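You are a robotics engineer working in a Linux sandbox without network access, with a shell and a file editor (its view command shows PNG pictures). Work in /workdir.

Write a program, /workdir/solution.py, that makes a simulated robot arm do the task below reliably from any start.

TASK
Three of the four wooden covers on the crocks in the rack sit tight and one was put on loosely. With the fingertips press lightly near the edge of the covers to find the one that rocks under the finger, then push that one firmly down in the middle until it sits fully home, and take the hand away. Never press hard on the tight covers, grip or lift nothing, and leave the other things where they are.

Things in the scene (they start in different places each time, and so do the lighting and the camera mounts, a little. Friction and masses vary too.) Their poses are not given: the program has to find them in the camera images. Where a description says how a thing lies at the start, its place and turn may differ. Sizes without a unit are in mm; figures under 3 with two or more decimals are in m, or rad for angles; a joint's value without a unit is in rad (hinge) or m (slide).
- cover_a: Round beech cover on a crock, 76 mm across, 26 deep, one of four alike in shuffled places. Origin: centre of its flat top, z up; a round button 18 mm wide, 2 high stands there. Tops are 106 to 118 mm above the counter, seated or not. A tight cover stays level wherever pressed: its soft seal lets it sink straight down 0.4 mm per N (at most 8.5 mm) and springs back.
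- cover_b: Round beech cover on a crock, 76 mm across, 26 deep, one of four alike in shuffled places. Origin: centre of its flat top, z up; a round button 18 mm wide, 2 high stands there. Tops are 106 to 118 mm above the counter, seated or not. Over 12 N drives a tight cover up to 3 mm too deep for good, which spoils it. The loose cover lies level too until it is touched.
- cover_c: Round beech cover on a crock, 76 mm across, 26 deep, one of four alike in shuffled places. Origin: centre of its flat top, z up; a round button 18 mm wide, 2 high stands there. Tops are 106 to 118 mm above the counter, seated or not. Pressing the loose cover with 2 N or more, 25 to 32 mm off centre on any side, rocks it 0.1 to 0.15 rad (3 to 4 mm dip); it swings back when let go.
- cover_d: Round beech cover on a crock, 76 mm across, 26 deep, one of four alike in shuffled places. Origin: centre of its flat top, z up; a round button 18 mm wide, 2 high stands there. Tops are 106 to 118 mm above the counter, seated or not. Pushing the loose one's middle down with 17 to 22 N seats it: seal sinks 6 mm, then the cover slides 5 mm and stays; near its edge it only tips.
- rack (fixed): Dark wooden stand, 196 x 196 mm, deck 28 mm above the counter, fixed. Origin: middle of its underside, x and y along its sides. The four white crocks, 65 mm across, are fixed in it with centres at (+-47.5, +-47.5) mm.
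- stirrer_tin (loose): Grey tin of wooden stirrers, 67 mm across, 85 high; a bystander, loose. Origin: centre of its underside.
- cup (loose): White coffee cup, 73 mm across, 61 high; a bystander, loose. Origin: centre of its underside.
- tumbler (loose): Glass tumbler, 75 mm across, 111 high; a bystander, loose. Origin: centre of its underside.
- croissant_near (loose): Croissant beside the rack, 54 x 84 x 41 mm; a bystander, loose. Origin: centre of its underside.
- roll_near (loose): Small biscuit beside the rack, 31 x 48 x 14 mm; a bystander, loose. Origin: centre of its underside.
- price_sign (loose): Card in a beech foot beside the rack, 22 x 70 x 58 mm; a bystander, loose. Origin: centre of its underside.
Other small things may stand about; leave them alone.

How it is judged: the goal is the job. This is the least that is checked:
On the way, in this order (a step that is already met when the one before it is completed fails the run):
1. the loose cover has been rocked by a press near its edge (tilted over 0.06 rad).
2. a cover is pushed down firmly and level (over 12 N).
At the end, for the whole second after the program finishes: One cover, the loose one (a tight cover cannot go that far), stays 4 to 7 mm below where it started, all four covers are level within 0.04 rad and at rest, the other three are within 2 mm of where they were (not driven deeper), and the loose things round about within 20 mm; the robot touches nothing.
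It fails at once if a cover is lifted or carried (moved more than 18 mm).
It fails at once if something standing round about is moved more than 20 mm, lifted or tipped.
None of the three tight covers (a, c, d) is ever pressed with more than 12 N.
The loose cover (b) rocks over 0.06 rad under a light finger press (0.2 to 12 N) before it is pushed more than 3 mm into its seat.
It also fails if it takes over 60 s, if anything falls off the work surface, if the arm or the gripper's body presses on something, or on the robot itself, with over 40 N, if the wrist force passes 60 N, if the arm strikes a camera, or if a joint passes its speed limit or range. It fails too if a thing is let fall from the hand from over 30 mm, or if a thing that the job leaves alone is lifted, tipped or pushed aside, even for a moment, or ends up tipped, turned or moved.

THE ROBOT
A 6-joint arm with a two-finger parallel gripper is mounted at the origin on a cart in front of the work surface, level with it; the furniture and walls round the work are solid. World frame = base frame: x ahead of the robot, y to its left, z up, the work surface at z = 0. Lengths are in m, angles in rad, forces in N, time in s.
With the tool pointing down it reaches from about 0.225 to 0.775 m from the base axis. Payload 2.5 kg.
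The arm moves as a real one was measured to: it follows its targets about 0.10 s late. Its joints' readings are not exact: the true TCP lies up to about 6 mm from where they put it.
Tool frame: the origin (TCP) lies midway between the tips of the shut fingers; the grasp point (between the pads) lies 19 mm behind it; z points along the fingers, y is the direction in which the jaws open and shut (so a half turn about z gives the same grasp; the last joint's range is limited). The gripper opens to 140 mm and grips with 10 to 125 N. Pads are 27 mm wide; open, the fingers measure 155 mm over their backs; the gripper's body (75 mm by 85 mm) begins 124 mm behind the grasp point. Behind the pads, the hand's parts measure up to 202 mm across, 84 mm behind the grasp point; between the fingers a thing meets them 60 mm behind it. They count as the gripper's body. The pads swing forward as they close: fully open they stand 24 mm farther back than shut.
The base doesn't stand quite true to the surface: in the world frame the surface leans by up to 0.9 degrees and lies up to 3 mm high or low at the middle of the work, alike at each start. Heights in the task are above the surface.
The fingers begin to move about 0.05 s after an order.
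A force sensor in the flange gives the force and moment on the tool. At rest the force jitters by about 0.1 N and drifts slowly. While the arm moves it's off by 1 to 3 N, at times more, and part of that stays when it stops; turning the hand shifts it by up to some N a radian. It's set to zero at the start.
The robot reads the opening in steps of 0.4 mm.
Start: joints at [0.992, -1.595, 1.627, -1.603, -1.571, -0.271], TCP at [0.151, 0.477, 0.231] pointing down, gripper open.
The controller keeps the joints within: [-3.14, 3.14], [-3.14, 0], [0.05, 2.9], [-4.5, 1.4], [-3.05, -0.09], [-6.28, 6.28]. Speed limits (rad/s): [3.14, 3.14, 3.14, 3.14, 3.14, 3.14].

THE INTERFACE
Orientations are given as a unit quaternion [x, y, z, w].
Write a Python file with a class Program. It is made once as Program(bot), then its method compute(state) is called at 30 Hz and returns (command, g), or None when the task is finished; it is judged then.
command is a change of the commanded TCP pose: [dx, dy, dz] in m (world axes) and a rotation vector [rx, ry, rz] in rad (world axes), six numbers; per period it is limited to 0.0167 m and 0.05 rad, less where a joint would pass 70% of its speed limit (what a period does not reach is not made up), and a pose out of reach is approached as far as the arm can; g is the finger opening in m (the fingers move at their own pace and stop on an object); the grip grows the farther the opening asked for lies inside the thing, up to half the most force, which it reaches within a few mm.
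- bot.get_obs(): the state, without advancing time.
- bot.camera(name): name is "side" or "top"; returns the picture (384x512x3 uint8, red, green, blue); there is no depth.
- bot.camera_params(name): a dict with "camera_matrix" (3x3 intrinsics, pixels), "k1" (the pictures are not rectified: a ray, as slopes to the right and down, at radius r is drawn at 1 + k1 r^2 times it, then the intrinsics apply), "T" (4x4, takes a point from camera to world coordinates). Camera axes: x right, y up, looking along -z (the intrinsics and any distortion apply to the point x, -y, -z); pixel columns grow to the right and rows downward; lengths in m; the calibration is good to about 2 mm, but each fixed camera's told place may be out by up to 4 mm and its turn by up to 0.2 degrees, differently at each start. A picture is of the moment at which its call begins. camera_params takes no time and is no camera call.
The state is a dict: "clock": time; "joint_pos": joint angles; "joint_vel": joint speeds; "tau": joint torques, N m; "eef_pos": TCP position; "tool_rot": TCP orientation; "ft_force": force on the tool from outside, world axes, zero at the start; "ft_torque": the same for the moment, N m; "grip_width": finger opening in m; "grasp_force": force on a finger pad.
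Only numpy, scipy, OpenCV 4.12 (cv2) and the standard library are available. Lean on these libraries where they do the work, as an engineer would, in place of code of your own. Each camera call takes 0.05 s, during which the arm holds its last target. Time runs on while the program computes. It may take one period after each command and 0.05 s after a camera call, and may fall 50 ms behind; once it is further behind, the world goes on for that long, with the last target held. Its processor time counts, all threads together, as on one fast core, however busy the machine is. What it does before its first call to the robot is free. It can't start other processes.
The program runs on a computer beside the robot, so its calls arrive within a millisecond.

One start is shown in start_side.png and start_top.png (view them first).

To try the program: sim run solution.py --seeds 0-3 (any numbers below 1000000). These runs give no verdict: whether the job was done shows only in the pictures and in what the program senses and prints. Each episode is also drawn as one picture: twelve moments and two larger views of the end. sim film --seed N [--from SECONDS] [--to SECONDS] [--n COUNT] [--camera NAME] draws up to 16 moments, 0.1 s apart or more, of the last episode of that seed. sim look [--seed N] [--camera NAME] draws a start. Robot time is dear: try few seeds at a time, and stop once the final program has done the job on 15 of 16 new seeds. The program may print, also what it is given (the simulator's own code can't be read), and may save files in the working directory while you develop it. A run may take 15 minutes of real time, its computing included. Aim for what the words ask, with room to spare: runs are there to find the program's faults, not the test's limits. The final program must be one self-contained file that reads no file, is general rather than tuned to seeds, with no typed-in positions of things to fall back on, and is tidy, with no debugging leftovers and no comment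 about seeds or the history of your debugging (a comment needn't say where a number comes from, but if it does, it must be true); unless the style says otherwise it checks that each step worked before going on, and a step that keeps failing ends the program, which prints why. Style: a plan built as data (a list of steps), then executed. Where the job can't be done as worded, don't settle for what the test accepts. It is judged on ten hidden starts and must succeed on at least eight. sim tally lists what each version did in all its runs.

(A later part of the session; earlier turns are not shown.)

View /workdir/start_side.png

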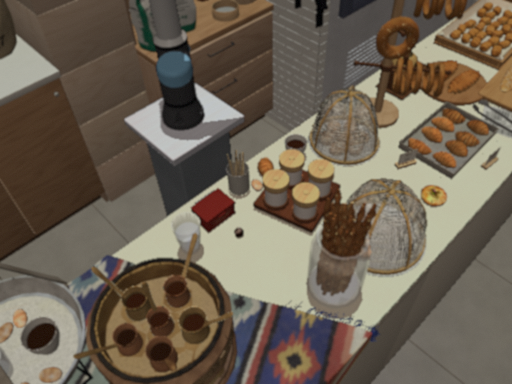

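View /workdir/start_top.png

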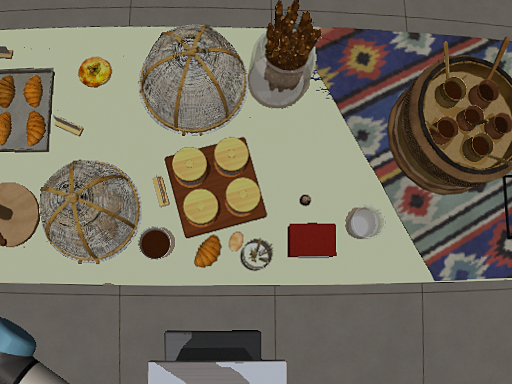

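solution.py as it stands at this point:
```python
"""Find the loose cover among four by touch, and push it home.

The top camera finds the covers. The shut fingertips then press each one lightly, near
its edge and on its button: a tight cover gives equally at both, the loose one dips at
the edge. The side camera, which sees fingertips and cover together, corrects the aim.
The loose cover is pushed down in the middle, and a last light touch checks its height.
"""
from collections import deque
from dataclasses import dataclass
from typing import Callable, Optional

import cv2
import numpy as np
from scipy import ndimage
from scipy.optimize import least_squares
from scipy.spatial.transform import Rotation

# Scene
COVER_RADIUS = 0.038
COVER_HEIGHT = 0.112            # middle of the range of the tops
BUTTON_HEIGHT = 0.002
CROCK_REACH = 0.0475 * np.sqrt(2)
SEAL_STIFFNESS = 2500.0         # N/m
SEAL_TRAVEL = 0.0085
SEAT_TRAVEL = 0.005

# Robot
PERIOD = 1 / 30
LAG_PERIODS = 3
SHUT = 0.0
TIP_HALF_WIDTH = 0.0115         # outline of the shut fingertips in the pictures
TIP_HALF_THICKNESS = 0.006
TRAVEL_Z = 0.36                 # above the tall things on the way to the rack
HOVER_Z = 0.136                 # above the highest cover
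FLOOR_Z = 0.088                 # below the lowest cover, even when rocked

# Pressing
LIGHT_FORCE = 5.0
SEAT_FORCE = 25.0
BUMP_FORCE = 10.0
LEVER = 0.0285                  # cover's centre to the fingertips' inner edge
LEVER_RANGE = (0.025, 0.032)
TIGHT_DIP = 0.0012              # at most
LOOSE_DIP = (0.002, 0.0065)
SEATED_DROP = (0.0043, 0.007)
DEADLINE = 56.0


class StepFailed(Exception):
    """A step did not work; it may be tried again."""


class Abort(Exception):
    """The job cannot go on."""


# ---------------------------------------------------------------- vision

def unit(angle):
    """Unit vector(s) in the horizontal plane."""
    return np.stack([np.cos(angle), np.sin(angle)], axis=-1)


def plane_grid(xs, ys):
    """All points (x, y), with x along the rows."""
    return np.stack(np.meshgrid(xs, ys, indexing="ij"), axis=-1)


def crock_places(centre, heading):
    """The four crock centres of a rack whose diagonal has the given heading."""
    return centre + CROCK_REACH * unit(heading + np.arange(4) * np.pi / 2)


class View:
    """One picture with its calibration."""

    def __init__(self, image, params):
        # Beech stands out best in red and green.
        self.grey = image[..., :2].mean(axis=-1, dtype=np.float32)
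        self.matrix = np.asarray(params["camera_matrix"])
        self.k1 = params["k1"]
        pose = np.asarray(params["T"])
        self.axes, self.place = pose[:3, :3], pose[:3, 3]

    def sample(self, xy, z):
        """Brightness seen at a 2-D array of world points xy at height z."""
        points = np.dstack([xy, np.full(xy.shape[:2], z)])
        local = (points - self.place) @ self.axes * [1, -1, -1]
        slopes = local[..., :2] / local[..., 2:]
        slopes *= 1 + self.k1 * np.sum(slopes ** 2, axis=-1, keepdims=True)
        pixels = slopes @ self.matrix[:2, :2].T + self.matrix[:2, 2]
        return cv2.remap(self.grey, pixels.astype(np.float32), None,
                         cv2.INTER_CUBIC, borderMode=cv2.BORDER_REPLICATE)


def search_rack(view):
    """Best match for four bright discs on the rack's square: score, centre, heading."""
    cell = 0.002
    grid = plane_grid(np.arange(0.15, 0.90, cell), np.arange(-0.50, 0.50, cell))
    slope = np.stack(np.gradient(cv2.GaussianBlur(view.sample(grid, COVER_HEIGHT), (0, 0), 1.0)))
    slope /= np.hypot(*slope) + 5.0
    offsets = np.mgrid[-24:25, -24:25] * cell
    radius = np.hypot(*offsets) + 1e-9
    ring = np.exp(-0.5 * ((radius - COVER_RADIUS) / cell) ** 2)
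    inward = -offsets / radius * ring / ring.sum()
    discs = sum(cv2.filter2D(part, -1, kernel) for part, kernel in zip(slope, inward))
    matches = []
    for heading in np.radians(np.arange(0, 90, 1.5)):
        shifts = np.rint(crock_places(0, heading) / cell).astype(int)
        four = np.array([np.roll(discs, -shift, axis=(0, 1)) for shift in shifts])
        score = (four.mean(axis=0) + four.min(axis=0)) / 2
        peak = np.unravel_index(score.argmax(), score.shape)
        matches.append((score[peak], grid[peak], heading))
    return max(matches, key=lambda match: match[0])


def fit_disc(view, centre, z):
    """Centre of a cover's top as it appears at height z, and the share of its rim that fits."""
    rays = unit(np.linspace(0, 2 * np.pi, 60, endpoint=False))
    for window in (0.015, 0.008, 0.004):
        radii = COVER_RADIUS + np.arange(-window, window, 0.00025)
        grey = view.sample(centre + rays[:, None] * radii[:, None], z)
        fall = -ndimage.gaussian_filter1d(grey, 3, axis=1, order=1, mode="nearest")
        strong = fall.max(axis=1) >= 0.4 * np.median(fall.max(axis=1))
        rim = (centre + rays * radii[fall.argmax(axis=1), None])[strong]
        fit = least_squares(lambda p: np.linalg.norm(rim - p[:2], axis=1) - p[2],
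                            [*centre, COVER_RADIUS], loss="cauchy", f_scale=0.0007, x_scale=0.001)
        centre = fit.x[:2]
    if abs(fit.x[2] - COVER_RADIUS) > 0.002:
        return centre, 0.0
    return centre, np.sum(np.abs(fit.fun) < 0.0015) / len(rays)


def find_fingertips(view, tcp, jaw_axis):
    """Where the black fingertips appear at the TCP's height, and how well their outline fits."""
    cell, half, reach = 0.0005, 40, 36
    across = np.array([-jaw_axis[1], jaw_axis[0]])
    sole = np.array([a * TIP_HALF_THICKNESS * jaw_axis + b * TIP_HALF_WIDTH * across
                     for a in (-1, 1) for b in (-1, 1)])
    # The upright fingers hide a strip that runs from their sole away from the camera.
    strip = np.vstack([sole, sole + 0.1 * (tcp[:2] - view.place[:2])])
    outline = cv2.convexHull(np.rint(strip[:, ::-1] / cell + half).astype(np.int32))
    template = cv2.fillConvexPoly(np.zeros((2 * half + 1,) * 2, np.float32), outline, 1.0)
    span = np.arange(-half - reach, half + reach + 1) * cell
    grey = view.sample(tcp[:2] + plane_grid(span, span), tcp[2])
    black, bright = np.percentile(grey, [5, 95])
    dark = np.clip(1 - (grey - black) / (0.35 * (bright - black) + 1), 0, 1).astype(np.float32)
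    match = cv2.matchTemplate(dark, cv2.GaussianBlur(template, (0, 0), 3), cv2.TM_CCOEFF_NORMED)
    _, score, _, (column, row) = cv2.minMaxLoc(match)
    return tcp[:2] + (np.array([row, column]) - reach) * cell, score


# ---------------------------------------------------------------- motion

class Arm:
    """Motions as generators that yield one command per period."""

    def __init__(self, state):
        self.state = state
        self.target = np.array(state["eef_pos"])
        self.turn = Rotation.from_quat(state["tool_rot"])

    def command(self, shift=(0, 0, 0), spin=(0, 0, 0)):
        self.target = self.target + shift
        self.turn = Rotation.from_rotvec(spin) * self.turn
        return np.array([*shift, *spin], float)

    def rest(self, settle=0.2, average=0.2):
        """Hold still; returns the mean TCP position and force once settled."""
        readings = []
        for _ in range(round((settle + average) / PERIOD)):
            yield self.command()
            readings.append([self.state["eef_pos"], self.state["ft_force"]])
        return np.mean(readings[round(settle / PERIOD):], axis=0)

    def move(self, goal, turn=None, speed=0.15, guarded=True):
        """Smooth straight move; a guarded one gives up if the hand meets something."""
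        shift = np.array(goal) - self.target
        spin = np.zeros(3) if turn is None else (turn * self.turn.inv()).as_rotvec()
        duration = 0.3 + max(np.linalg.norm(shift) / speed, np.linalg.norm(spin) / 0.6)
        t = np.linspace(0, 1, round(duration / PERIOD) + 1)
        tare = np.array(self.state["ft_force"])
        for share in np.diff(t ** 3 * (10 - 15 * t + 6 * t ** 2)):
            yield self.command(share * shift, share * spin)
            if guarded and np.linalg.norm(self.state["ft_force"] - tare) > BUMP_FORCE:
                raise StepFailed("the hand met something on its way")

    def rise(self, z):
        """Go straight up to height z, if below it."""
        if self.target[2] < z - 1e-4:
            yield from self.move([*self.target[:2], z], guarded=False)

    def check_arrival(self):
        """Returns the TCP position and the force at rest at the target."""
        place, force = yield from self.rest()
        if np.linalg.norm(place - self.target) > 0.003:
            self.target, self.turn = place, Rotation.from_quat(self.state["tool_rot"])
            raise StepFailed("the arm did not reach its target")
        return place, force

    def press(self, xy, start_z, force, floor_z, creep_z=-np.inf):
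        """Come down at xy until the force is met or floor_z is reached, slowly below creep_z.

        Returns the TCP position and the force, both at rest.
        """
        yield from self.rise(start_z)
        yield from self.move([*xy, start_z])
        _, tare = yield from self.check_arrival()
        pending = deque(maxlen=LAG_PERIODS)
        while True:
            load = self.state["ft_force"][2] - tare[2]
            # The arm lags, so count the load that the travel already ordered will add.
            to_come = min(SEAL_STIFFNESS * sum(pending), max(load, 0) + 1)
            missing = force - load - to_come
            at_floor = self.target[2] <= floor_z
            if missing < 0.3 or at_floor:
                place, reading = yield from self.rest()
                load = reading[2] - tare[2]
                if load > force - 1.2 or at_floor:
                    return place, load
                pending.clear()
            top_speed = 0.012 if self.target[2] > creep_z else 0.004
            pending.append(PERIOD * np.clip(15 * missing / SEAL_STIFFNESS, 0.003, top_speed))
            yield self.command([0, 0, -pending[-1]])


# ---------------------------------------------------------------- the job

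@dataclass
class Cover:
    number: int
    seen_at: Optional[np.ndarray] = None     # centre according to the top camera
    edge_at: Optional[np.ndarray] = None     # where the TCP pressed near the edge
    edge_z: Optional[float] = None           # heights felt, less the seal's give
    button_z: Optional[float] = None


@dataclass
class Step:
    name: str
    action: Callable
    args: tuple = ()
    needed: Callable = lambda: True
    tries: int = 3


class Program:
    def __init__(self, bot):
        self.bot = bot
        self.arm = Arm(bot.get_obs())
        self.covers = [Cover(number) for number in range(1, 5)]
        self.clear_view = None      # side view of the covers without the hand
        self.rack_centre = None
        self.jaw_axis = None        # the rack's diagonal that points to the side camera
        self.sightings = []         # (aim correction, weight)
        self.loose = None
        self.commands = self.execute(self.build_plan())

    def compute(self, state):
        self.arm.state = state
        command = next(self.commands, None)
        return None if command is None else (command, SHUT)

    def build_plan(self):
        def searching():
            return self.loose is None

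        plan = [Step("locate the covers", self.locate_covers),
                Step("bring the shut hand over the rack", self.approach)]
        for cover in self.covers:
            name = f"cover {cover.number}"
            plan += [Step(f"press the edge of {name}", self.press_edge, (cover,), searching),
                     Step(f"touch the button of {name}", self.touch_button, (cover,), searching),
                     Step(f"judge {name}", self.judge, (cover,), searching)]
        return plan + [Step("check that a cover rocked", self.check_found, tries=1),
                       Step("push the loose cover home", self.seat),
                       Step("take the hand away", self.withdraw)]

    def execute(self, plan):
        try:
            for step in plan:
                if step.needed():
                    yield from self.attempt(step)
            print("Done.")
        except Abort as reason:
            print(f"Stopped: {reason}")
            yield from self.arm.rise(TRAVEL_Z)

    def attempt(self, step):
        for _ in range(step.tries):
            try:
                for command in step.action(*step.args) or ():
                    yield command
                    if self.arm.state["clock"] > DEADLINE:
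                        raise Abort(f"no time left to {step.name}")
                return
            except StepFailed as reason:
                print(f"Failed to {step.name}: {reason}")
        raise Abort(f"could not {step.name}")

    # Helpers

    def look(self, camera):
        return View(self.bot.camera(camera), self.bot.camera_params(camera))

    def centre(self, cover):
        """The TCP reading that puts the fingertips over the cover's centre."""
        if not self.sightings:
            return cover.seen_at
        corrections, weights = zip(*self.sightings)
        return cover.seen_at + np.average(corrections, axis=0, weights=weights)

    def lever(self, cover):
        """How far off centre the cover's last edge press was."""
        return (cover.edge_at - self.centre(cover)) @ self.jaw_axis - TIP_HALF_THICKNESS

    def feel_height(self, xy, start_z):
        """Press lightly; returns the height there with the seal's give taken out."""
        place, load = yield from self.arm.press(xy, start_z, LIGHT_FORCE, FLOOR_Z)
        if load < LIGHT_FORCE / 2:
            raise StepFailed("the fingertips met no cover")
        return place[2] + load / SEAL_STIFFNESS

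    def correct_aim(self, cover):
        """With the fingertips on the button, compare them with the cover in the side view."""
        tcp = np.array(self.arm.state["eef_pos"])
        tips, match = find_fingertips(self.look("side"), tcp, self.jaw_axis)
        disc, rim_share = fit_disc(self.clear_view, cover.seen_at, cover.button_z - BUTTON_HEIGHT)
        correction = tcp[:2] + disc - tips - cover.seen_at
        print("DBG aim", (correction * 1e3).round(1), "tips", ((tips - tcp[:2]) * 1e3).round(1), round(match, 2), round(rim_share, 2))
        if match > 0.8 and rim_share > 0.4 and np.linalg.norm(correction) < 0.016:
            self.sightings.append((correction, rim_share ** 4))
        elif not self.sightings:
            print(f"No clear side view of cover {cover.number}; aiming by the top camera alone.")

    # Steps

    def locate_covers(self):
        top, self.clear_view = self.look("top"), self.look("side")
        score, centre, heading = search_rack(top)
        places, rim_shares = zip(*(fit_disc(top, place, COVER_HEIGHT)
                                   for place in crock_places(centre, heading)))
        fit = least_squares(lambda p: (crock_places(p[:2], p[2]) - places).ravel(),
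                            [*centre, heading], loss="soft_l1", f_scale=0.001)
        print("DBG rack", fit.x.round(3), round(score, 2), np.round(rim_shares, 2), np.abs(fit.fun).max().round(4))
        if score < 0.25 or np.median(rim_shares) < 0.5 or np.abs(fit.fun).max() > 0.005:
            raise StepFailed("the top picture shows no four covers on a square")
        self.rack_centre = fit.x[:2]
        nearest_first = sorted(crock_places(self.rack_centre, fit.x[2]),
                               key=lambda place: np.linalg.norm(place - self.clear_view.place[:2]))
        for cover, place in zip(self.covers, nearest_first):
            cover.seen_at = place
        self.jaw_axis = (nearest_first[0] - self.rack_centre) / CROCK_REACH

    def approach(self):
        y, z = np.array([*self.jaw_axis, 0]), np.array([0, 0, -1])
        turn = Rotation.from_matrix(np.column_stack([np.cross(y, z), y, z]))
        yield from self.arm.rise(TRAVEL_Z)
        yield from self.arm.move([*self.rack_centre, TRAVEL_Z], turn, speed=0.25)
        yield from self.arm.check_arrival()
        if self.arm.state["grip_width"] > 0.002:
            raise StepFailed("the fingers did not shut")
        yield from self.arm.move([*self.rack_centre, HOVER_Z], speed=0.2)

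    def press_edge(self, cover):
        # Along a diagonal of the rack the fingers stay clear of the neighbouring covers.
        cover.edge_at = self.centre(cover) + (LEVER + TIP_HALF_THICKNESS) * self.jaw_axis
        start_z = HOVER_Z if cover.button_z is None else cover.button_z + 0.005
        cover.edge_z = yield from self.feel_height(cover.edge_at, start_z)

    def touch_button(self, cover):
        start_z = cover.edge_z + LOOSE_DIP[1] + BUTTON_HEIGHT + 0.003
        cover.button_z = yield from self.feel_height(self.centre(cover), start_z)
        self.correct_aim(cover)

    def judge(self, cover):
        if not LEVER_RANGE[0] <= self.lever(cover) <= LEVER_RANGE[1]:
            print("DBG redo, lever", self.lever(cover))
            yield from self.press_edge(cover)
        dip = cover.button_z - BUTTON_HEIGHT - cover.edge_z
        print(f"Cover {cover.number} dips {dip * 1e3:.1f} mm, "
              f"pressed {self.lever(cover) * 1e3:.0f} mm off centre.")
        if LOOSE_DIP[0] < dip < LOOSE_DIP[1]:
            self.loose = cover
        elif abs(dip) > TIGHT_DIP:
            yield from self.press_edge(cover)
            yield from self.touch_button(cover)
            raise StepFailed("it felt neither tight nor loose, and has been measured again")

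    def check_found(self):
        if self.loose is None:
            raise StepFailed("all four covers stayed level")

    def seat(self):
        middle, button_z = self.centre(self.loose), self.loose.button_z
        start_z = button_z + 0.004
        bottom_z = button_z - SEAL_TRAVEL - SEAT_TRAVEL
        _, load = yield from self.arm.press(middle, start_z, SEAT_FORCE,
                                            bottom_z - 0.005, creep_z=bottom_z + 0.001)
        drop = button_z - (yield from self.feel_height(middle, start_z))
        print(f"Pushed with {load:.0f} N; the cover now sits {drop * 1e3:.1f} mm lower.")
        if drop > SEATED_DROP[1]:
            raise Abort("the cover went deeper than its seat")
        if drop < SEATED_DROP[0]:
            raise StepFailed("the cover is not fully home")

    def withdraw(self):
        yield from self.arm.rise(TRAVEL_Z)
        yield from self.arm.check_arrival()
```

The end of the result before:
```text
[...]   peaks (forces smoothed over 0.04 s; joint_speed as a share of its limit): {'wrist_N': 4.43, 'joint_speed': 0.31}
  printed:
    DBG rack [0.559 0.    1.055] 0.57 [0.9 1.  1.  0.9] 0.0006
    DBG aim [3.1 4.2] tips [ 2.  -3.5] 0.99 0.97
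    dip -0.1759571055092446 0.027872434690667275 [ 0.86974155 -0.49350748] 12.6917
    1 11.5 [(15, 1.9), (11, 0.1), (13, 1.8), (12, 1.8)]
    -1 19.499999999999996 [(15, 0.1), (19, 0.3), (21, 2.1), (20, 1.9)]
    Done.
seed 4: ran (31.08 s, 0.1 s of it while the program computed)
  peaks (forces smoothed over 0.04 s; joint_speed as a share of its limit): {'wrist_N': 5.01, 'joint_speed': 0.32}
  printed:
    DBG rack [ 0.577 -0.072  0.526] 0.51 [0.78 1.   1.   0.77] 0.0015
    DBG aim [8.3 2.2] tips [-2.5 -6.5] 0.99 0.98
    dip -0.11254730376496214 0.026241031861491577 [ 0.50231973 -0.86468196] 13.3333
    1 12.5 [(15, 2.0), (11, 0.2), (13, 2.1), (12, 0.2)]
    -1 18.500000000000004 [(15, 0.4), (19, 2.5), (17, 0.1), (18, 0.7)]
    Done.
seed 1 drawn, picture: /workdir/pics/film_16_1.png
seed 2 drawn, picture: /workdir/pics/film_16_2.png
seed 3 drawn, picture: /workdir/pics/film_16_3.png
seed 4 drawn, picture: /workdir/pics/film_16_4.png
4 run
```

```bash
cd /workdir; python3 - <<'E'
s=open('solution.py').read()
def rep(a,b):
    global s
    assert s.count(a)==1,a
    s=s.replace(a,b)
rep('''TIP_HALF_WIDTH = 0.0115         # outline of the shut fingertips in the pictures
TIP_HALF_THICKNESS = 0.006
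''','''TIP_HALF_WIDTH = 0.0115         # of the shut fingertips, as they look in the pictures
TIP_HALF_THICKNESS = 0.0065
TIP_SIGHT_BIAS = 0.004          # they touch this much nearer the side camera than they look
''')
rep('''LEVER_RANGE = (0.025, 0.032)
''','''LEVER_RANGE = (0.026, 0.031)
RIM_MARGIN = 0.003              # farther in while the aim is rough, and after each miss
''')
rep('''    # The upright fingers hide a strip that runs from their sole away from the camera.
    strip = np.vstack([sole, sole + 0.1 * (tcp[:2] - view.place[:2])])
''','''    away = tcp[:2] - view.place[:2]
    away /= np.linalg.norm(away)
    # The upright fingers hide a strip that runs from their sole away from the camera.
    strip = np.vstack([sole, sole + 0.08 * away])
''')
rep("- reach) * cell, score","- reach) * cell - TIP_SIGHT_BIAS * away, score")
rep('''        self.sightings = []         # (aim correction, weight)
''','''        self.aim = np.zeros(2)      # from the top camera's places to the arm's readings
        self.aim_quality = 0.0
''')
rep('''        if not self.sightings:
            return cover.seen_at
        corrections, weights = zip(*self.sightings)
        return cover.seen_at + np.average(corrections, axis=0, weights=weights)
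''','''        return cover.seen_at + self.aim
''')
rep('''        if match > 0.8 and rim_share > 0.4 and np.linalg.norm(correction) < 0.016:
            self.sightings.append((correction, rim_share ** 4))
        elif not self.sightings:
''','''        plausible = match > 0.8 and np.linalg.norm(correction) < 0.018
        if plausible and rim_share > max(0.4, self.aim_quality):
            self.aim, self.aim_quality = correction, rim_share
        elif not self.aim_quality:
''')
rep('''        cover.edge_at = self.centre(cover) + (LEVER + TIP_HALF_THICKNESS) * self.jaw_axis
        start_z = HOVER_Z if cover.button_z is None else cover.button_z + 0.005
        cover.edge_z = yield from self.feel_height(cover.edge_at, start_z)
''','''        lever = LEVER - RIM_MARGIN * (cover.misses + (0 if self.aim_quality else 1))
        cover.edge_at = self.centre(cover) + (lever + TIP_HALF_THICKNESS) * self.jaw_axis
        start_z = HOVER_Z if cover.button_z is None else cover.button_z + 0.005
        try:
            cover.edge_z = yield from self.feel_height(cover.edge_at, start_z)
        except StepFailed:
            cover.misses += 1
            raise
''')
rep('''        start_z = cover.edge_z + LOOSE_DIP[1] + BUTTON_HEIGHT + 0.003
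''','''        start_z = HOVER_Z
        if self.aim_quality:
            start_z = min(start_z, cover.edge_z + LOOSE_DIP[1] + BUTTON_HEIGHT + 0.004)
''')
rep('''    def judge(self, cover):
''','''    def judge(self, cover):
        if cover.edge_z is None:
            yield from self.press_edge(cover)
            yield from self.touch_button(cover)
''')
rep('''            yield from self.press_edge(cover)
            yield from self.touch_button(cover)
            raise StepFailed("it felt neither tight nor loose, and has been measured again")''','''            cover.edge_z = cover.button_z = None
            raise StepFailed("it felt neither tight nor loose")''')
rep('''    button_z: Optional[float] = None
''','''    button_z: Optional[float] = None
    misses: int = 0
''')
open('dbg.py','w').write(s+open('wrap.txt').read())
open('solution.py','w').write(''.join(l for l in s.splitlines(True) if 'DBG' not in l))
E
sim run dbg.py --seeds 4-9
```

```text
seed 4: ran (46.07 s, 0.1 s of it while the program computed)
  peaks (forces smoothed over 0.04 s; joint_speed as a share of its limit): {'wrist_N': 28.49, 'joint_speed': 0.32}
  printed:
    DBG rack [ 0.577 -0.072  0.526] 0.51 [0.78 1.   1.   0.77] 0.0015
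    DBG aim [5.9 4.7] tips [-0.2 -8.8] 0.99 1.0
    Cover 1 dips -0.2 mm, pressed 27 mm off centre.
    DBG aim [4.4 5.1] tips [ 0.5 -9.1] 0.99 0.8
    Cover 2 dips -0.3 mm, pressed 28 mm off centre.
    DBG aim [6.7 2.5] tips [-0.  -7.7] 0.99 0.6
    Cover 3 dips -0.3 mm, pressed 28 mm off centre.
    DBG aim [4.8 2.1] tips [ 0.7 -8.4] 0.99 0.53
    Cover 4 dips 3.9 mm, pressed 28 mm off centre.
    Pushed with 28 N; the cover now sits 4.8 mm lower.
    Done.
seed 5: ran (41.51 s, 0.12 s of it while the program computed)
  peaks (forces smoothed over 0.04 s; joint_speed as a share of its limit): {'wrist_N': 28.14, 'joint_speed': 0.31}
  printed:
    DBG rack [ 0.575 -0.022  0.652] 0.56 [0.92 1.   1.   0.77] 0.0007
    DBG aim [2.2 3.8] tips [-1.8 -3.9] 0.98 1.0
    Cover 1 dips -0.3 mm, pressed 27 mm off centre.
    DBG aim [0.5 3. ] tips [-0.5 -4.2] 0.97 0.57
    Cover 2 dips -0.2 mm, pressed 28 mm off centre.
    DBG aim [2.5 2.5] tips [-1.6 -3.2] 0.98 0.58
    Cover 3 dips 3.9 mm, pressed 28 mm off centre.
    Pushed with 27 N; the cover now sits 4.5 mm lower.
    Done.
seed 6: ran (31.84 s, 0.11 s of it while the program computed)
  peaks (forces smoothed over 0.04 s; joint_speed as a share of its limit): {'wrist_N': 26.88, 'joint_speed': 0.31}
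  printed:
    DBG rack [ 0.574 -0.045  0.727] 0.53 [0.78 1.   1.   0.8 ] 0.001
    DBG aim [0.9 4.5] tips [ 3.7 -1. ] 0.96 0.93
    Cover 1 dips -0.3 mm, pressed 28 mm off centre.
    DBG aim [0.7 3.1] tips [ 4.4 -0.7] 0.95 0.6
    Cover 2 dips 4.7 mm, pressed 29 mm off centre.
    Pushed with 26 N; the cover now sits 4.8 mm lower.
    Done.
seed 7: ran (36.13 s, 0.13 s of it while the program computed)
  peaks (forces smoothed over 0.04 s; joint_speed as a share of its limit): {'wrist_N': 27.42, 'joint_speed': 0.3}
  printed:
    DBG rack [ 0.57  -0.006  0.627] 0.57 [0.88 1.   1.   0.77] 0.0005
    DBG aim [-1.8  5.9] tips [ 0.1 -7. ] 0.98 0.97
    DBG redo, lever 0.031318249465562026
    Cover 1 dips -0.1 mm, pressed 28 mm off centre.
    DBG aim [-1.5  5.1] tips [ 0.8 -7.8] 0.93 0.73
    Cover 2 dips 4.0 mm, pressed 28 mm off centre.
    Pushed with 26 N; the cover now sits 5.0 mm lower.
    Done.
seed 8: ran (45.91 s, 0.11 s of it while the program computed)
  peaks (forces smoothed over 0.04 s; joint_speed as a share of its limit): {'wrist_N': 27.87, 'joint_speed': 0.32}
  printed:
    DBG rack [ 0.549 -0.022  0.899] 0.51 [0.77 1.   0.98 0.82] 0.0005
    DBG aim [1.1 5.5] tips [ 1.8 -9.9] 0.99 0.95
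    Cover 1 dips -0.3 mm, pressed 28 mm off centre.
    DBG aim [1.4 5.6] tips [ 2.  -9.2] 0.99 0.68
    Cover 2 dips -0.2 mm, pressed 28 mm off centre.
    DBG aim [1.8 4.8] tips [  2.6 -10.1] 0.99 0.62
    Cover 3 dips -0.4 mm, pressed 28 mm off centre.
    DBG aim [1.1 5. ] tips [ 2.8 -9.3] 0.99 0.63
    Cover 4 dips 4.4 mm, pressed 28 mm off centre.
    Pushed with 27 N; the cover now sits 5.2 mm lower.
    Done.
seed 9: ran (33.67 s, 0.11 s of it while the program computed)
  peaks (forces smoothed over 0.04 s; joint_speed as a share of its limit): {'wrist_N': 27.58, 'joint_speed': 0.33}
  printed:
    DBG rack [ 0.584 -0.109  0.945] 0.42 [0.73 1.   0.85 0.75] 0.001
    DBG aim [-3.8  4.2] tips [-2.2 -5.4] 1.0 0.97
    DBG redo, lever 0.031027014579708537
    Cover 1 dips -0.3 mm, pressed 28 mm off centre.
    DBG aim [-3.3  2.8] tips [-2.5 -4.6] 0.99 0.8
    Cover 2 dips 4.5 mm, pressed 28 mm off centre.
    Pushed with 27 N; the cover now sits 4.9 mm lower.
    Done.
seed 4 drawn, picture: /workdir/pics/film_22_4.png
seed 5 drawn, picture: /workdir/pics/film_22_5.png
seed 6 drawn, picture: /workdir/pics/film_22_6.png
seed 7 drawn, picture: /workdir/pics/film_22_7.png
seed 8 drawn, picture: /workdir/pics/film_22_8.png
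seed 9 drawn, picture: /workdir/pics/film_22_9.png
6 run
```

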